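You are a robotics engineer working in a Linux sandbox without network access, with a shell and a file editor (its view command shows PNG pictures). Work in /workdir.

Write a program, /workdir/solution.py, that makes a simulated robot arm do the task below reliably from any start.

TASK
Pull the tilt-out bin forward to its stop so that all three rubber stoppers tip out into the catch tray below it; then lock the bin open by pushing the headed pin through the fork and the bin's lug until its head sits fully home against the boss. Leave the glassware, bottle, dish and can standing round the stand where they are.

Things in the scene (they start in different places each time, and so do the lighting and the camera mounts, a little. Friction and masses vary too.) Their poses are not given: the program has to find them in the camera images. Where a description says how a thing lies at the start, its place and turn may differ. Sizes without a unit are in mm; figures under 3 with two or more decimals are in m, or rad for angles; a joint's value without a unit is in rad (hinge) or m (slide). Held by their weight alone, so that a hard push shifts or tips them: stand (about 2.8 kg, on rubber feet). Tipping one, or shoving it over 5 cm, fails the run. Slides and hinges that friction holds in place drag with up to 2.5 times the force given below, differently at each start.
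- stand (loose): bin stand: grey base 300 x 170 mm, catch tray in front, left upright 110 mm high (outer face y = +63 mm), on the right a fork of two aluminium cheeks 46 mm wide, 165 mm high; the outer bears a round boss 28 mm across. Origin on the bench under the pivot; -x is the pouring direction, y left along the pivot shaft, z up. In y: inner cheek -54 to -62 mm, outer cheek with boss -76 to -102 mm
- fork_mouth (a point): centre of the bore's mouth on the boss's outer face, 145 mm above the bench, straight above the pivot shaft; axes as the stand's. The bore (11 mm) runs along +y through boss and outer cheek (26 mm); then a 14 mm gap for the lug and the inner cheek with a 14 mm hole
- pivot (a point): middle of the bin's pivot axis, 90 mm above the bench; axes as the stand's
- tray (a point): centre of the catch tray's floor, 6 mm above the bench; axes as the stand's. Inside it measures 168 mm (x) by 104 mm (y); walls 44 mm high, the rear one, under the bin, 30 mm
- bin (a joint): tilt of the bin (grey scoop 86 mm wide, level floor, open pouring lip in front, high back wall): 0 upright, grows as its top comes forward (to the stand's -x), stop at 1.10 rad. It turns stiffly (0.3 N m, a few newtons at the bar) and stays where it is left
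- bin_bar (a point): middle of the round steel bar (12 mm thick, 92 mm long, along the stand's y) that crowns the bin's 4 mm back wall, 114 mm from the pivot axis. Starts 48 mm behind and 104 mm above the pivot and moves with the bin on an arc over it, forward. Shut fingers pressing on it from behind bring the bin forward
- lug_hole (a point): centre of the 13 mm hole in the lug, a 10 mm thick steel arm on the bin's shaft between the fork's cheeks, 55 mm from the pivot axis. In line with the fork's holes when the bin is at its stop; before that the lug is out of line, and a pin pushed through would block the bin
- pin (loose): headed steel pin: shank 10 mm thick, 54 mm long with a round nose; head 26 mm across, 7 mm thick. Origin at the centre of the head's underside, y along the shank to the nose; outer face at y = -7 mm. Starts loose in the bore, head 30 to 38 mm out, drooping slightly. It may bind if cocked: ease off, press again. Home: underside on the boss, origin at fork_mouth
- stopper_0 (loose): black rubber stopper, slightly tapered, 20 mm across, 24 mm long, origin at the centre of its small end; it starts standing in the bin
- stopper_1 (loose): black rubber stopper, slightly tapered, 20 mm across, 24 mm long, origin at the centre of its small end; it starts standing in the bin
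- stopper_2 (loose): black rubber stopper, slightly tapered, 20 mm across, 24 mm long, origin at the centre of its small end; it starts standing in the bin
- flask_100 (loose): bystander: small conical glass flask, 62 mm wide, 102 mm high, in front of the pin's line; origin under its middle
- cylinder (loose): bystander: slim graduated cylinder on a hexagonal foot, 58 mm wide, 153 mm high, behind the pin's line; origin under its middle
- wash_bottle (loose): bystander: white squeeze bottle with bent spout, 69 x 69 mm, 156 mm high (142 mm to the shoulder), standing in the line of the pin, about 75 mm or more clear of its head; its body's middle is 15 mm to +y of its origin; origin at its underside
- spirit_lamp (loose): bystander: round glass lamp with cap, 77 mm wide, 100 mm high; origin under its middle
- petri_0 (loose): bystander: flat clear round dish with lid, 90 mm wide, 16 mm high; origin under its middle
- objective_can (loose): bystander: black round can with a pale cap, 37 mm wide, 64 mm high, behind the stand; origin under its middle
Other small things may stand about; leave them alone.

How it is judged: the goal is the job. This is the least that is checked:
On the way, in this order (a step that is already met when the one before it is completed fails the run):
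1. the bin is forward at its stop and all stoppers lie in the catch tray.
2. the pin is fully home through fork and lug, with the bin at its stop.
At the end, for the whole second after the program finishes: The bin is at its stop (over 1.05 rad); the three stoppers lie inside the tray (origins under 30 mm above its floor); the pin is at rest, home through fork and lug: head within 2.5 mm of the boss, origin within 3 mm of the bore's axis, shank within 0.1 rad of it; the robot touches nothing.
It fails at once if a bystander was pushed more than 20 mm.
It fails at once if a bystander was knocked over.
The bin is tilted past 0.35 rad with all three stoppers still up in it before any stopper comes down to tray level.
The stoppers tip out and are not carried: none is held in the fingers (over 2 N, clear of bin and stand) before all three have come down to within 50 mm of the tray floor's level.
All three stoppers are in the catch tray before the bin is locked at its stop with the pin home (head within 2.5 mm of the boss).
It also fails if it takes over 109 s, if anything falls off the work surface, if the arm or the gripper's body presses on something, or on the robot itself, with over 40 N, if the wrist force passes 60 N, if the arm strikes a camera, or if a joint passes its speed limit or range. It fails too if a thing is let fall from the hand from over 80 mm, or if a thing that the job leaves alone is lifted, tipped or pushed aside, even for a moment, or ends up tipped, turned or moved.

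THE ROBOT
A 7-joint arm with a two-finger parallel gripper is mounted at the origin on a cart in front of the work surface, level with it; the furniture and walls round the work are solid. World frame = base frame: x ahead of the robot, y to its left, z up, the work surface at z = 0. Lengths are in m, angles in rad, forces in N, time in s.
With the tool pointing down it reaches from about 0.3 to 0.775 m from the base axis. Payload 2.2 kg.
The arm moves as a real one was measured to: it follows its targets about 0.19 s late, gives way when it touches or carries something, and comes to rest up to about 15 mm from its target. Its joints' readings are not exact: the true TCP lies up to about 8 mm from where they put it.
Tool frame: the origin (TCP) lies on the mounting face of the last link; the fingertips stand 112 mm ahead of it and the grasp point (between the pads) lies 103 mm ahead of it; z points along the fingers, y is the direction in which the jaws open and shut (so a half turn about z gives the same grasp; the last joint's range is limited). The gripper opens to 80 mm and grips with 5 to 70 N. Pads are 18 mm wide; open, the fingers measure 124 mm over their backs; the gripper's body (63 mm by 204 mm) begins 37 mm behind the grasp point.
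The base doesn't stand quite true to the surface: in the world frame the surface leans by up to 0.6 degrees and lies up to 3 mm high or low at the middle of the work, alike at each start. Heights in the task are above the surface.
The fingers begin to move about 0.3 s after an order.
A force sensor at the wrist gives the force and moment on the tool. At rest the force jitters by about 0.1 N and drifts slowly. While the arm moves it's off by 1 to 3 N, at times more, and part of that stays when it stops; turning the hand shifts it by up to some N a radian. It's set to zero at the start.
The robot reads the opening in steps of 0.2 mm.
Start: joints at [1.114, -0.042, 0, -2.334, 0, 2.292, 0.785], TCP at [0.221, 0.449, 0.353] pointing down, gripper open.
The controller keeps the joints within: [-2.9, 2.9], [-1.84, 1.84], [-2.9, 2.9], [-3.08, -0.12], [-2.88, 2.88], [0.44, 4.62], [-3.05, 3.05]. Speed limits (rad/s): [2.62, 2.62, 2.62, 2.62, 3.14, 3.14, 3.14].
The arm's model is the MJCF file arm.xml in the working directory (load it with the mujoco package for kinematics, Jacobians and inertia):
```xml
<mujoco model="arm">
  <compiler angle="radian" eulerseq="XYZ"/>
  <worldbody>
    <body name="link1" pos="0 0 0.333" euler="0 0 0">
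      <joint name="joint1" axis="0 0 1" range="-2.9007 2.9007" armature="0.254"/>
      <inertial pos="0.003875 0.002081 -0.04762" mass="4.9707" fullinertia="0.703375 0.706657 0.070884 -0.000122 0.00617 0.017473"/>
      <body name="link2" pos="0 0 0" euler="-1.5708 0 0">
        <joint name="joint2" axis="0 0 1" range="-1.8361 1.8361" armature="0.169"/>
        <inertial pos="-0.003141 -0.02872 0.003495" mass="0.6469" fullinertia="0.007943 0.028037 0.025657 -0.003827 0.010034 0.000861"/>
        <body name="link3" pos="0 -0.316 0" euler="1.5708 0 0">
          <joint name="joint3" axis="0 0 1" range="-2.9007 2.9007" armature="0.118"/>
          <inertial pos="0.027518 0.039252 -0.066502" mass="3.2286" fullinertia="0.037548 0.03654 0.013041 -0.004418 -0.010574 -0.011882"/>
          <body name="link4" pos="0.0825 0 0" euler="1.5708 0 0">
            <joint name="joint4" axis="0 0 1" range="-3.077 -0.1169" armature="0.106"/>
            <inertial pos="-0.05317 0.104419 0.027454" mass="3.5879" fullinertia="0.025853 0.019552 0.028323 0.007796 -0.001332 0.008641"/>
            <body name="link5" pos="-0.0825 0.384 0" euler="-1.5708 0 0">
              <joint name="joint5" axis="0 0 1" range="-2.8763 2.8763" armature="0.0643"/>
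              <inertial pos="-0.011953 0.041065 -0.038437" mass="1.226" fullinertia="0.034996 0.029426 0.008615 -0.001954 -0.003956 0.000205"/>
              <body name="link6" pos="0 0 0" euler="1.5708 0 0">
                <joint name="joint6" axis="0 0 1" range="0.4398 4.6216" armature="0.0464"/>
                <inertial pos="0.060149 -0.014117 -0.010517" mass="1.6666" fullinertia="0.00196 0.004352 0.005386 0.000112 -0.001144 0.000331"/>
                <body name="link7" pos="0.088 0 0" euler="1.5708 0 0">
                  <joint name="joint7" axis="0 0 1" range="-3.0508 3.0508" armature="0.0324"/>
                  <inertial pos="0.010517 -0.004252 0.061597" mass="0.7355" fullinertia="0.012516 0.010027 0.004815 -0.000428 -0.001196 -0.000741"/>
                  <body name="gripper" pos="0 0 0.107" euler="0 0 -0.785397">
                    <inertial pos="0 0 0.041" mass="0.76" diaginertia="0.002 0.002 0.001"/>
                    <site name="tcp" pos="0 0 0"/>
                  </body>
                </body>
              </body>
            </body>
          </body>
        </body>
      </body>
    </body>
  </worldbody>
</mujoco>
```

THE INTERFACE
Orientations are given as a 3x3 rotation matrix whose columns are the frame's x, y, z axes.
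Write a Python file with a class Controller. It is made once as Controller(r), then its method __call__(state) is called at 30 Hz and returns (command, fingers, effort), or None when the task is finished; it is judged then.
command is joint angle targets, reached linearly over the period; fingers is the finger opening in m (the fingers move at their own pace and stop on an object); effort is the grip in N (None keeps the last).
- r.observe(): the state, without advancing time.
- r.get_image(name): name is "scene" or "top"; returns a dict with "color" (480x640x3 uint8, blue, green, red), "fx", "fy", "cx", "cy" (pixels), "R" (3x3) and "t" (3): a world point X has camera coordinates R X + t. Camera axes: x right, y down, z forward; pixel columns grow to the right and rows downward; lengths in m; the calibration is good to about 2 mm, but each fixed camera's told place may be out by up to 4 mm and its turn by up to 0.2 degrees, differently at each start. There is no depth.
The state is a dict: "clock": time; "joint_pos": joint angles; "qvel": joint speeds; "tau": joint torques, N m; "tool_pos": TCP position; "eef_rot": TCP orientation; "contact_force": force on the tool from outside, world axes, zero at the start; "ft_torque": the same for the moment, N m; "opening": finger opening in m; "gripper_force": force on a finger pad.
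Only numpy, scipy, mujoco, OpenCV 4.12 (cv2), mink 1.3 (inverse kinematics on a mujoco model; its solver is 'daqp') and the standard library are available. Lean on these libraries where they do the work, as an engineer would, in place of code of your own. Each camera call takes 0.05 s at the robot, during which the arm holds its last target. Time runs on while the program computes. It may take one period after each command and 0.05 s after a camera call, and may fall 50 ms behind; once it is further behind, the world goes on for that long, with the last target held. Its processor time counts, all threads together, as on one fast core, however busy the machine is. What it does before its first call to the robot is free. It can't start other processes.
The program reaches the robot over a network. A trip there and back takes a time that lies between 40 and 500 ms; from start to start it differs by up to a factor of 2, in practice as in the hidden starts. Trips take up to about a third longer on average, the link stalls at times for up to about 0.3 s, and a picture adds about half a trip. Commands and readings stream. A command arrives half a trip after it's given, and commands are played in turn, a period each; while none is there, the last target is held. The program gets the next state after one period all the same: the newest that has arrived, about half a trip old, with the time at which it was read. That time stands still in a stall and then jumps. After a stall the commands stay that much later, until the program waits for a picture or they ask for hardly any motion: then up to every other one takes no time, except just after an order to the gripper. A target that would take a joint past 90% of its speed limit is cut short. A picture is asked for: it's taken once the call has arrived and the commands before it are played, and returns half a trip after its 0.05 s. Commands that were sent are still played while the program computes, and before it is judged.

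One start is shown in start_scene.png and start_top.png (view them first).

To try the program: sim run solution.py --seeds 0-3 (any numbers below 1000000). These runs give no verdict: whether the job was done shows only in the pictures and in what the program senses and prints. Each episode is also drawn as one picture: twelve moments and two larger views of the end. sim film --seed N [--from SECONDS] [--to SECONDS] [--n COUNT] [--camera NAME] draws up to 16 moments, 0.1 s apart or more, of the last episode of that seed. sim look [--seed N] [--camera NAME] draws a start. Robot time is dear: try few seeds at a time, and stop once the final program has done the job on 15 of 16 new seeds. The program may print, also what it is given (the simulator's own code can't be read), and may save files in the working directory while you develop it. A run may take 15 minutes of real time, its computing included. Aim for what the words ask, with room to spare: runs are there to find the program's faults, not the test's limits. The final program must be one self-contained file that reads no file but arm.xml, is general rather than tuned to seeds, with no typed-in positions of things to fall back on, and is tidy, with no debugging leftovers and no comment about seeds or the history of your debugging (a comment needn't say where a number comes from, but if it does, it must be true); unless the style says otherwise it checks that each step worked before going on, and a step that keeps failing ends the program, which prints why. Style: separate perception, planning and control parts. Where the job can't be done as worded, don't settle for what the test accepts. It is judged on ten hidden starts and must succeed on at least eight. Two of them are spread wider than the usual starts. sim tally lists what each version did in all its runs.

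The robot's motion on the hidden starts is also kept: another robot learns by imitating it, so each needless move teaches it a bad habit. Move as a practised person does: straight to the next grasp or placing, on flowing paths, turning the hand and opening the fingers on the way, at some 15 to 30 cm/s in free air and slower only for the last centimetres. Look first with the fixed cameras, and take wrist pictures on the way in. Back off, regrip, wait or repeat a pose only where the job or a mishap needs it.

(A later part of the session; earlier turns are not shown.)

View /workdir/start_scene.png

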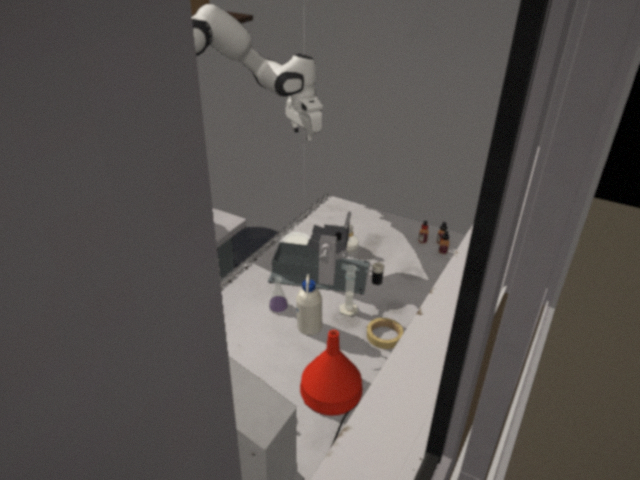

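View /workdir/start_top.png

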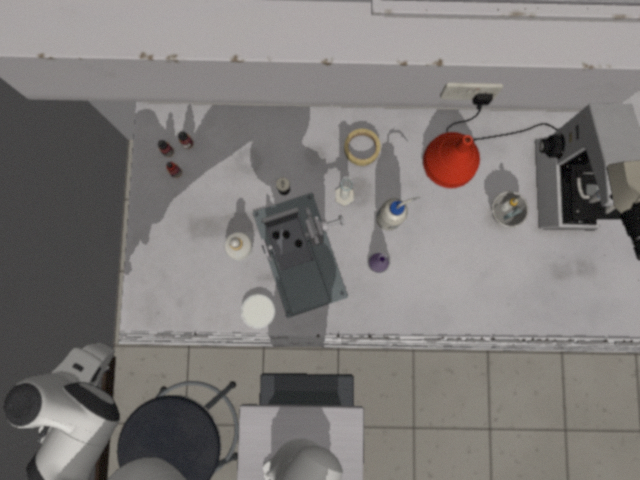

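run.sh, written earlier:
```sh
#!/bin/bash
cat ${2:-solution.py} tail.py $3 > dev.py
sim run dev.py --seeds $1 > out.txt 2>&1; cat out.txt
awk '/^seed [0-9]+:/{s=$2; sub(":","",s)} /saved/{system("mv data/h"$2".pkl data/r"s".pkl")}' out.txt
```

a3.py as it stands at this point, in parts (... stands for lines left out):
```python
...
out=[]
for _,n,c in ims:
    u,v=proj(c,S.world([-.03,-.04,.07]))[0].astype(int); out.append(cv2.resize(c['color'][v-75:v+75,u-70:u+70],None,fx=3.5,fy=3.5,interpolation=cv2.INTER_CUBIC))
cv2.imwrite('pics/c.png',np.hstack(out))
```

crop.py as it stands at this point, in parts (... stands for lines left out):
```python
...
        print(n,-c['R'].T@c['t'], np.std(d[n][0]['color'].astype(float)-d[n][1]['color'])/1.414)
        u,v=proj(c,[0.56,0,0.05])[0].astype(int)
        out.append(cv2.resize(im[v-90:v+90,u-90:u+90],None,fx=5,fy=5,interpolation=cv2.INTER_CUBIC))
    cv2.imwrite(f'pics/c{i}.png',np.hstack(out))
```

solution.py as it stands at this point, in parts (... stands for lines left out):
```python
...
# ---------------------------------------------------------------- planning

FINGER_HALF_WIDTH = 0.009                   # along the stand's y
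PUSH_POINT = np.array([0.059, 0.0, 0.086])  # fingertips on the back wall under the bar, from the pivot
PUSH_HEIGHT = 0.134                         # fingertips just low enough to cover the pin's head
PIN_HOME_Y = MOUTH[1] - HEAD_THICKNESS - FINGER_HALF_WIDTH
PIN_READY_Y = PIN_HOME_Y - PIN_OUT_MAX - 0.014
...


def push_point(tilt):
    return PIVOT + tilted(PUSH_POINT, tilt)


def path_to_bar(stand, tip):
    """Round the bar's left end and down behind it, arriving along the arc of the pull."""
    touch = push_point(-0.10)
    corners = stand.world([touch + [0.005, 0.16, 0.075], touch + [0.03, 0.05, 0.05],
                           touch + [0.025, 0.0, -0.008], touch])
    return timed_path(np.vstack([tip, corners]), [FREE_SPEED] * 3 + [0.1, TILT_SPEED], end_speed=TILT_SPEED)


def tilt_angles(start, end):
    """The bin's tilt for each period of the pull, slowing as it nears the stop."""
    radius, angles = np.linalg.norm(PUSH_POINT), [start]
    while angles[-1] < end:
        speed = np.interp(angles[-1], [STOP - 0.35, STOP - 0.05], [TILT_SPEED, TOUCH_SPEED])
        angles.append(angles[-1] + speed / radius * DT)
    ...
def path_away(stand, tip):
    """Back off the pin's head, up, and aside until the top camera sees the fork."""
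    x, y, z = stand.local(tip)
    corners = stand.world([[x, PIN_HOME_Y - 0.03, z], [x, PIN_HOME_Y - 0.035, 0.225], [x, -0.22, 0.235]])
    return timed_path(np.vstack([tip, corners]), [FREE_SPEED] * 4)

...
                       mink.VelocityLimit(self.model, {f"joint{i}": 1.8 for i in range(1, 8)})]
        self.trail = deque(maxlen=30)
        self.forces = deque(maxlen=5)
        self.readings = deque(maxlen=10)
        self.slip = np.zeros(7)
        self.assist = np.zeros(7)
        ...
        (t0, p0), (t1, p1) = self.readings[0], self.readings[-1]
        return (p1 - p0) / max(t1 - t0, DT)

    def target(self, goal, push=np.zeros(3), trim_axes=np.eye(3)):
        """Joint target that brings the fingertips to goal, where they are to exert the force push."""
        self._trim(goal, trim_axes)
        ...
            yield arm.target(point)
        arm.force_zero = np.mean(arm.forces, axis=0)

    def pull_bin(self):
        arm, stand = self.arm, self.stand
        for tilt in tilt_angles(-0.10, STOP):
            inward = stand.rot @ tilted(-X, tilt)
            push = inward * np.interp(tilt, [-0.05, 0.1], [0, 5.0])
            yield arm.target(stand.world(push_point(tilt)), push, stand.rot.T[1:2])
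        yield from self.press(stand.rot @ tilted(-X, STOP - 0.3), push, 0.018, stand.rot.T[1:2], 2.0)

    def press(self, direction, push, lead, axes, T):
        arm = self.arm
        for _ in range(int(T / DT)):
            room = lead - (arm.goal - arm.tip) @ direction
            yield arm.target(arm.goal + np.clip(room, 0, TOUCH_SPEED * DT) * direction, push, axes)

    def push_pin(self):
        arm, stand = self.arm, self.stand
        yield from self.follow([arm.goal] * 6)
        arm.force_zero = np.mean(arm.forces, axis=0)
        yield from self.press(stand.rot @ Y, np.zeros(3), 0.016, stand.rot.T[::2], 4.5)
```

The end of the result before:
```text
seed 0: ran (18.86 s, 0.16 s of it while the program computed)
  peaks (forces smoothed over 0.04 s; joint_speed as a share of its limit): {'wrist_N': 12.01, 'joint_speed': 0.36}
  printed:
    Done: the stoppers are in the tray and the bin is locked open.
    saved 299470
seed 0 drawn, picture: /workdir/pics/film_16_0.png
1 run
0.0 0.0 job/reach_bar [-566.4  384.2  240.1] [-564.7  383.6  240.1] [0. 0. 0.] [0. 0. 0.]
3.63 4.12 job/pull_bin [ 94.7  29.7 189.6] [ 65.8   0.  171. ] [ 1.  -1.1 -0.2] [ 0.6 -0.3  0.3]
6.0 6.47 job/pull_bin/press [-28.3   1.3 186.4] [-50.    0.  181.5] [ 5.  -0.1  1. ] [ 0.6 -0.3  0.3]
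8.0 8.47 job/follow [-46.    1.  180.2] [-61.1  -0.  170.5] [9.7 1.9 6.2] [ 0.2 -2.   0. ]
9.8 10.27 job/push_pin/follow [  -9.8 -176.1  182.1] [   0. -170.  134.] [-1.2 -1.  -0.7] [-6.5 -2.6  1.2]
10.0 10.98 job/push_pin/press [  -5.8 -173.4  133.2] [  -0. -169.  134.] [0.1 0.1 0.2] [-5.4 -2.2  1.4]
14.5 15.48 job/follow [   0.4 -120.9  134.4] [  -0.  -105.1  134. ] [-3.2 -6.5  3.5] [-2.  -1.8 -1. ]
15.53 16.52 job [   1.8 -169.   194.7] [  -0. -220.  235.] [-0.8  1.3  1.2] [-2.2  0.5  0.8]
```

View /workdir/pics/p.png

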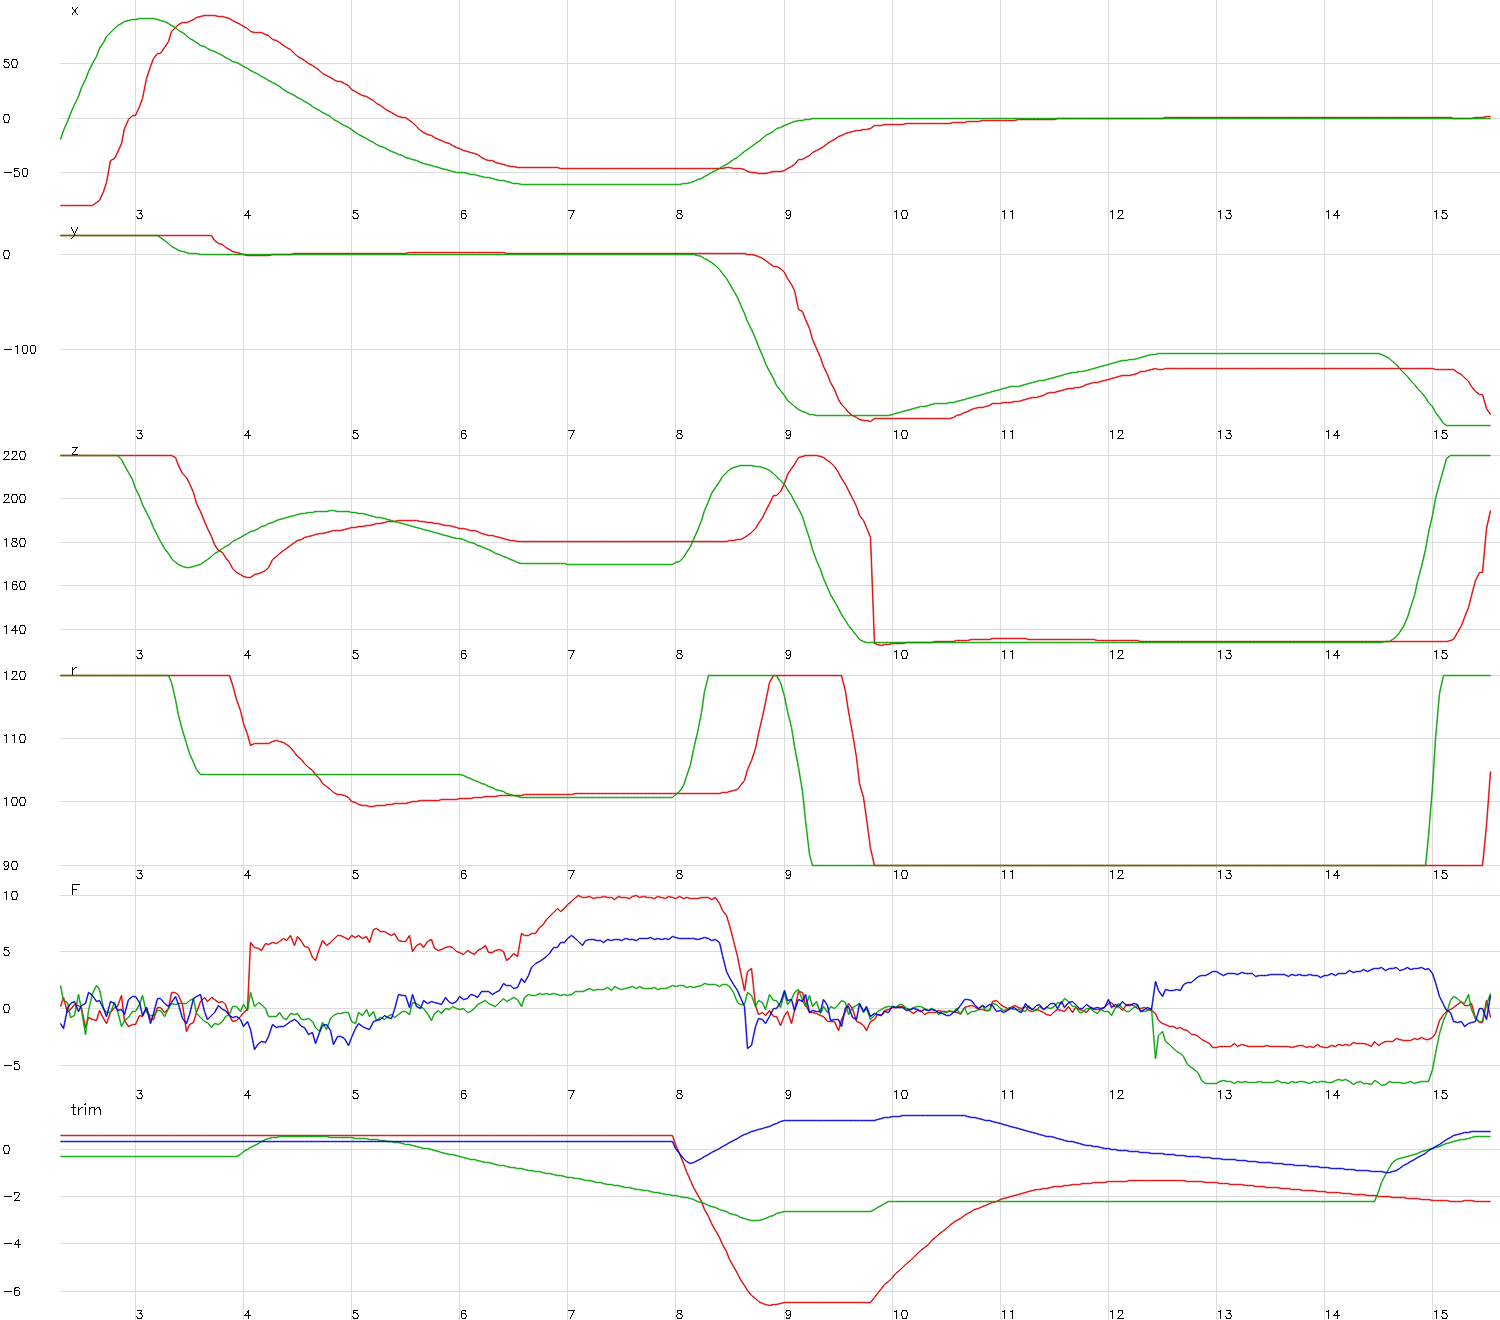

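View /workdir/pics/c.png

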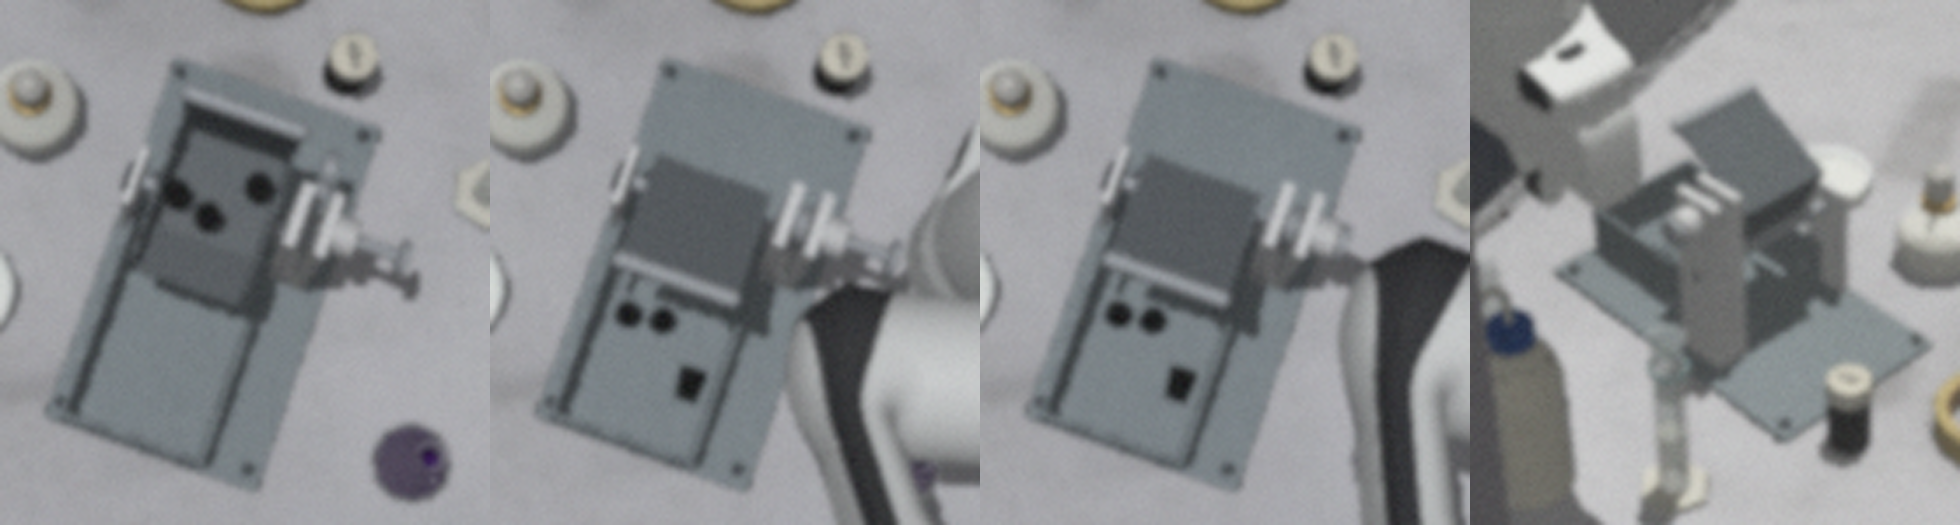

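```bash
cd /workdir; python - <<'E'
s=open('solution.py').read()
def rep(a,b):
    global s
    assert a in s,a
    s=s.replace(a,b)
rep('''PUSH_POINT = np.array([0.059, 0.0, 0.086])  # fingertips on the back wall under the bar, from the pivot
''','')
rep('''    return PIVOT + tilted(PUSH_POINT, tilt)
''','''    """Where the fingertips are when they bear on the bar, and later on the wall just under it."""
    on_wall = [0.050, 0.0, np.interp(tilt, [0, STOP], [0.089, 0.083])]
    finger_back = np.interp(tilt, [0, 0.6], [0.021, 0.010])
    return PIVOT + tilted(on_wall, tilt) + finger_back * X
''')
rep('''    touch = push_point(-0.10)
    corners = stand.world([touch + [0.005, 0.16, 0.075], touch + [0.03, 0.05, 0.05],
                           touch + [0.025, 0.0, -0.008], touch])
''','''    touch = push_point(0.0)
    corners = stand.world([touch + [0.015, 0.17, 0.065], touch + [0.04, 0.06, 0.035],
                           touch + [0.03, 0.0, -0.001], touch])
''')
rep('''    radius, angles = np.linalg.norm(PUSH_POINT), [start]
''','''    radius, angles = 0.1, [start]
''')
rep("trim_axes=np.eye(3)):","trim_axes=()):")
rep("self.readings = deque(maxlen=10)","self.readings = deque(maxlen=5)")
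a=s.index("    def pull_bin")
s=s[:a]+'''    def pull_bin(self):
        arm, stand = self.arm, self.stand
        drags = []
        for tilt in tilt_angles(0.0, STOP):
            forward = stand.rot @ tilted(-X, tilt - 0.45)
            push = forward * np.interp(tilt, [0.0, 0.15], [0, 5.0])
            if tilt > 0.7:
                drags.append(np.linalg.norm(arm.force))
            yield arm.target(stand.world(push_point(tilt)), push)
        yield from self.press(stand.rot @ tilted(-X, STOP - 0.3), np.median(drags) + 3.0, 0.024, 0.05, push)

    def press(self, direction, force, lead, travel, push=np.zeros(3), trim_axes=()):
        """Advance until the fingers stand still against the given force; returns whether they do.

        The goal is never more than lead ahead of the fingers, which bounds the force however late the
        readings come.
        """
        arm, start = self.arm, self.arm.goal
        for _ in range(round((3.0 + 2.5 * travel / TOUCH_SPEED) / DT)):
            if -arm.force @ direction > force and arm.velocity @ direction < 0.004:
                return True
            room = min(lead - (arm.goal - arm.tip) @ direction, travel - (arm.goal - start) @ direction)
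            yield arm.target(arm.goal + np.clip(room, 0, TOUCH_SPEED * DT) * direction, push, trim_axes)
        return False

    def push_pin(self):
        arm, stand = self.arm, self.stand
        yield arm.target(arm.goal)
        arm.force_zero = arm.forces[-1]
        yield from self.press(stand.rot @ Y, 3.5, 0.018, 0.085, trim_axes=stand.rot.T[::2])
'''
rep("[x, -0.22, 0.235]","[x, -0.25, 0.235]")
open('solution.py','w').write(s)
E
./run.sh 1-6 | grep -v picture; for i in 1 2 3 4 5 6; do echo $i; python a3.py $i; cp pics/c.png pics/c$i.png; cp pics/p.png pics/p$i.png; done
python -c "
import cv2,numpy as np
cv2.imwrite('pics/c.png',np.vstack([cv2.imread(f'pics/c{i}.png') for i in (1,2,3)]));cv2.imwrite('pics/d.png',np.vstack([cv2.imread(f'pics/c{i}.png') for i in (4,5,6)]))"
```

View /workdir/pics/c.png

View /workdir/pics/d.png

View /workdir/pics/p1.png

```text
seed 1: ran (12.92 s, 0.14 s of it while the program computed)
  peaks (forces smoothed over 0.04 s; joint_speed as a share of its limit): {'wrist_N': 11.02, 'joint_speed': 0.38}
  printed:
    Done: the stoppers are in the tray and the bin is locked open.
    saved 365452
seed 2: ran (14.87 s, 0.15 s of it while the program computed)
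  peaks (forces smoothed over 0.04 s; joint_speed as a share of its limit): {'wrist_N': 14.58, 'joint_speed': 0.35}
  printed:
    Done: the stoppers are in the tray and the bin is locked open.
    saved 223448
seed 3: ran (14.48 s, 0.14 s of it while the program computed)
  peaks (forces smoothed over 0.04 s; joint_speed as a share of its limit): {'wrist_N': 14.7, 'joint_speed': 0.39}
  printed:
    Done: the stoppers are in the tray and the bin is locked open.
    saved 307996
seed 4: ran (14.44 s, 0.17 s of it while the program computed)
  peaks (forces smoothed over 0.04 s; joint_speed as a share of its limit): {'wrist_N': 14.54, 'joint_speed': 0.37}
  printed:
    Done: the stoppers are in the tray and the bin is locked open.
    saved 316986
seed 5: ran (14.68 s, 0.2 s of it while the program computed)
  peaks (forces smoothed over 0.04 s; joint_speed as a share of its limit): {'wrist_N': 14.36, 'joint_speed': 0.38}
  printed:
    Done: the stoppers are in the tray and the bin is locked open.
    saved 321585
seed 6: ran (15.29 s, 0.17 s of it while the program computed)
  peaks (forces smoothed over 0.04 s; joint_speed as a share of its limit): {'wrist_N': 14.32, 'joint_speed': 0.38}
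  printed:
    Done: the stoppers are in the tray and the bin is locked open.
    saved 618086
6 run
1
0.0 0.0 job/reach_bar [-306.9  354.7  240.1] [-305.6  354.   240.1] [0. 0. 0.] [0. 0. 0.]
2.83 3.18 job/pull_bin [100.2  10.8 184.1] [ 68.8  -0.  179.9] [-0.1  0.1  0.2] [0. 0. 0.]
4.93 5.28 job/pull_bin/press [-32.1  -0.9 174.6] [-42.    0.  171.5] [2.9 0.5 1.1] [0. 0. 0.]
5.2 5.56 job/follow [-34.   -0.7 174.6] [-46.8  -0.  167. ] [8.1 0.5 3. ] [0. 0. 0.]
7.0 7.33 job/push_pin [  -2.7 -172.9  165.8] [  -0. -170.  134.] [-0.8  0.7  0.8] [0. 0. 0.]
7.03 7.75 job/push_pin/press [  -1.5 -170.6  131.3] [  -0. -169.  134.] [0. 0. 0.] [ 0.  -0.   0.1]
9.07 9.78 job/follow [   0.7 -126.7  135.9] [  -0.  -109.3  134. ] [ 1.  -4.2 -0.7] [-1.3  0.   0.7]
10.17 10.86 job [  -0.8 -202.9  220.8] [  -0. -250.  235.] [-0.6  1.5  1.9] [-1.3  0.   0.7]
2
0.0 0.0 job/reach_bar [-505.7  327.4  240.1] [-504.1  326.9  240.1] [0. 0. 0.] [0. 0. 0.]
3.47 3.9 job/pull_bin [106.6  20.7 189.2] [ 68.8  -0.  179.9] [ 0.2 -0.1 -0.3] [0. 0. 0.]
5.57 6.01 job/pull_bin/press [-22.    1.9 183.9] [-42.   -0.  171.5] [4.9 0.5 2.4] [0. 0. 0.]
6.37 6.82 job/follow [-38.5   2.  175.3] [-55.   -0.  158.6] [8.4 1.5 7.1] [0. 0. 0.]
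8.2 8.65 job/push_pin [  -1.9 -174.   177.6] [  -0. -170.  134.] [ 0.9 -0.7 -0.9] [0. 0. 0.]
8.23 9.12 job/push_pin/press [  -0.8 -169.5  132.9] [   0. -169.  134.] [0. 0. 0.] [0. 0. 0.]
10.53 11.43 job/follow [   0.5 -121.2  136.4] [   0.  -103.5  134. ] [-1.1 -3.3  2. ] [-2.1 -0.  -0.5]
11.67 12.53 job [   1.7 -168.7  187.1] [   0. -250.  235.] [ 0.9 -1.  -0.5] [-2.1 -0.  -0.5]
3
0.0 0.0 job/reach_bar [-289.8  564.9  240.1] [-288.7  563.7  240.1] [0. 0. 0.] [0. 0. 0.]
3.27 3.71 job/pull_bin [ 98.5  20.4 188.7] [ 68.8   0.  179.9] [ 0.3  0.  -0.4] [0. 0. 0.]
5.37 5.8 job/pull_bin/press [-25.9  -1.4 181.6] [-42.   -0.  171.5] [ 5.4 -0.6  1.8] [0. 0. 0.]
6.0 6.41 job/follow [-35.8  -1.3 176.1] [-53.3  -0.  160.4] [9.1 0.3 5.9] [0. 0. 0.]
7.83 8.24 job/push_pin [  -4.8 -170.7  178.7] [   0. -170.  134.] [-0.4 -0.2 -0. ] [0. 0. 0.]
7.87 8.76 job/push_pin/press [  -0.8 -169.5  132.5] [  -0. -169.  134.] [0. 0. 0.] [0. 0. 0.]
10.17 11.03 job/follow [  -0.  -118.8  135.6] [  -0.  -101.3  134. ] [ 0.5 -4.2 -0.6] [-1.9  0.  -0.7]
11.3 12.2 job [  -2.8 -190.7  209.7] [  -0. -250.  235.] [-0.7 -0.9  2. ] [-1.9  0.  -0.7]
4
0.0 0.0 job/reach_bar [-478.   196.3  240.1] [-476.3  196.3  240.1] [0. 0. 0.] [0. 0. 0.]
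3.27 3.7 job/pull_bin [110.2  20.2 186.5] [ 68.8   0.  179.9] [-0.2 -0.8  0.1] [0. 0. 0.]
5.37 5.78 job/pull_bin/press [-20.2   2.  181.7] [-42.    0.  171.5] [5.8 0.2 2.2] [0. 0. 0.]
6.03 6.47 job/follow [-33.9   1.7 176.1] [-52.3  -0.  161.4] [9.5 0.4 5. ] [0. 0. 0.]
7.87 8.25 job/push_pin [  -0.6 -173.6  186. ] [   0. -170.  134.] [-0.1 -0.3  1.5] [0. 0. 0.]
7.9 8.78 job/push_pin/press [  -2.8 -170.5  132.7] [   0. -169.  134.] [0. 0. 0.] [ 0.1 -0.   0. ]
10.33 11.19 job/follow [   0.5 -116.   134.9] [  0.  -98.4 134. ] [-1.  -4.8  1.6] [-0.8  0.  -0.9]
11.47 12.34 job [   6.8 -202.8  220.2] [   0. -250.  235.] [ 0.6 -0.4  2.6] [-0.8  0.  -0.9]
5
0.0 0.0 job/reach_bar [-385.7  408.5  240.1] [-384.3  407.8  240.1] [0. 0. 0.] [0. 0. 0.]
3.2 3.85 job/pull_bin [102.7  14.6 186.7] [ 68.8   0.  179.9] [-0.1 -1.5 -0.3] [0. 0. 0.]
5.3 5.95 job/pull_bin/press [-25.3   0.5 181.6] [-42.    0.  171.5] [5.5 0.3 3. ] [0. 0. 0.]
5.97 6.62 job/follow [-35.4   0.6 175.9] [-53.1  -0.  160.5] [9.3 1.1 7.2] [0. 0. 0.]
7.8 8.45 job/push_pin [  -3.  -173.6  171.4] [  -0. -170.  134.] [-0.1  0.6  0.2] [0. 0. 0.]
7.83 8.85 job/push_pin/press [  -1.3 -169.5  134.4] [  -0. -169.  134.] [0. 0. 0.] [ 0. -0. -0.]
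10.23 11.28 job/follow [  -0.8 -119.1  135.5] [  -0.  -101.5  134. ] [ 0.5 -4.9 -1.1] [-0.8 -0.  -1.6]
11.37 12.43 job [   1.8 -189.6  207.3] [  -0. -250.  235.] [ 0.2 -0.1  0.9] [-0.8 -0.  -1.6]
6
0.0 0.0 job/reach_bar [-330.6  346.6  240.1] [-329.3  346.   240.1] [0. 0. 0.] [0. 0. 0.]
2.9 3.44 job/pull_bin [103.5  63.5 208. ] [ 68.8  -0.  179.9] [0.4 0.2 0.4] [0. 0. 0.]
5.0 5.53 job/pull_bin/press [-21.8   1.1 182. ] [-42.   -0.  171.5] [ 1.7 -0.1  0.8] [0. 0. 0.]
5.7 6.24 job/follow [-37.6   1.1 175.6] [-54.4  -0.  159.2] [6.7 0.1 3.7] [0. 0. 0.]
7.53 8.09 job/push_pin [  -6.  -162.6  203.7] [  -0. -170.  134.] [-0.3 -3.1 -0.4] [0. 0. 0.]
7.57 8.88 job/push_pin/press [  -2.4 -169.   131.6] [   0. -169.  134.] [0. 0. 0.] [0.1 0.  0.1]
10.17 11.48 job/follow [   0.4 -118.3  136. ] [   0.  -100.7  134. ] [-0.4 -4.7  2.6] [-0.2  0.  -1.8]
11.3 12.62 job [   2.  -158.9  176.1] [   0. -250.  235.] [ 2.1 -1.1 -0.2] [-0.2  0.  -1.8]
```

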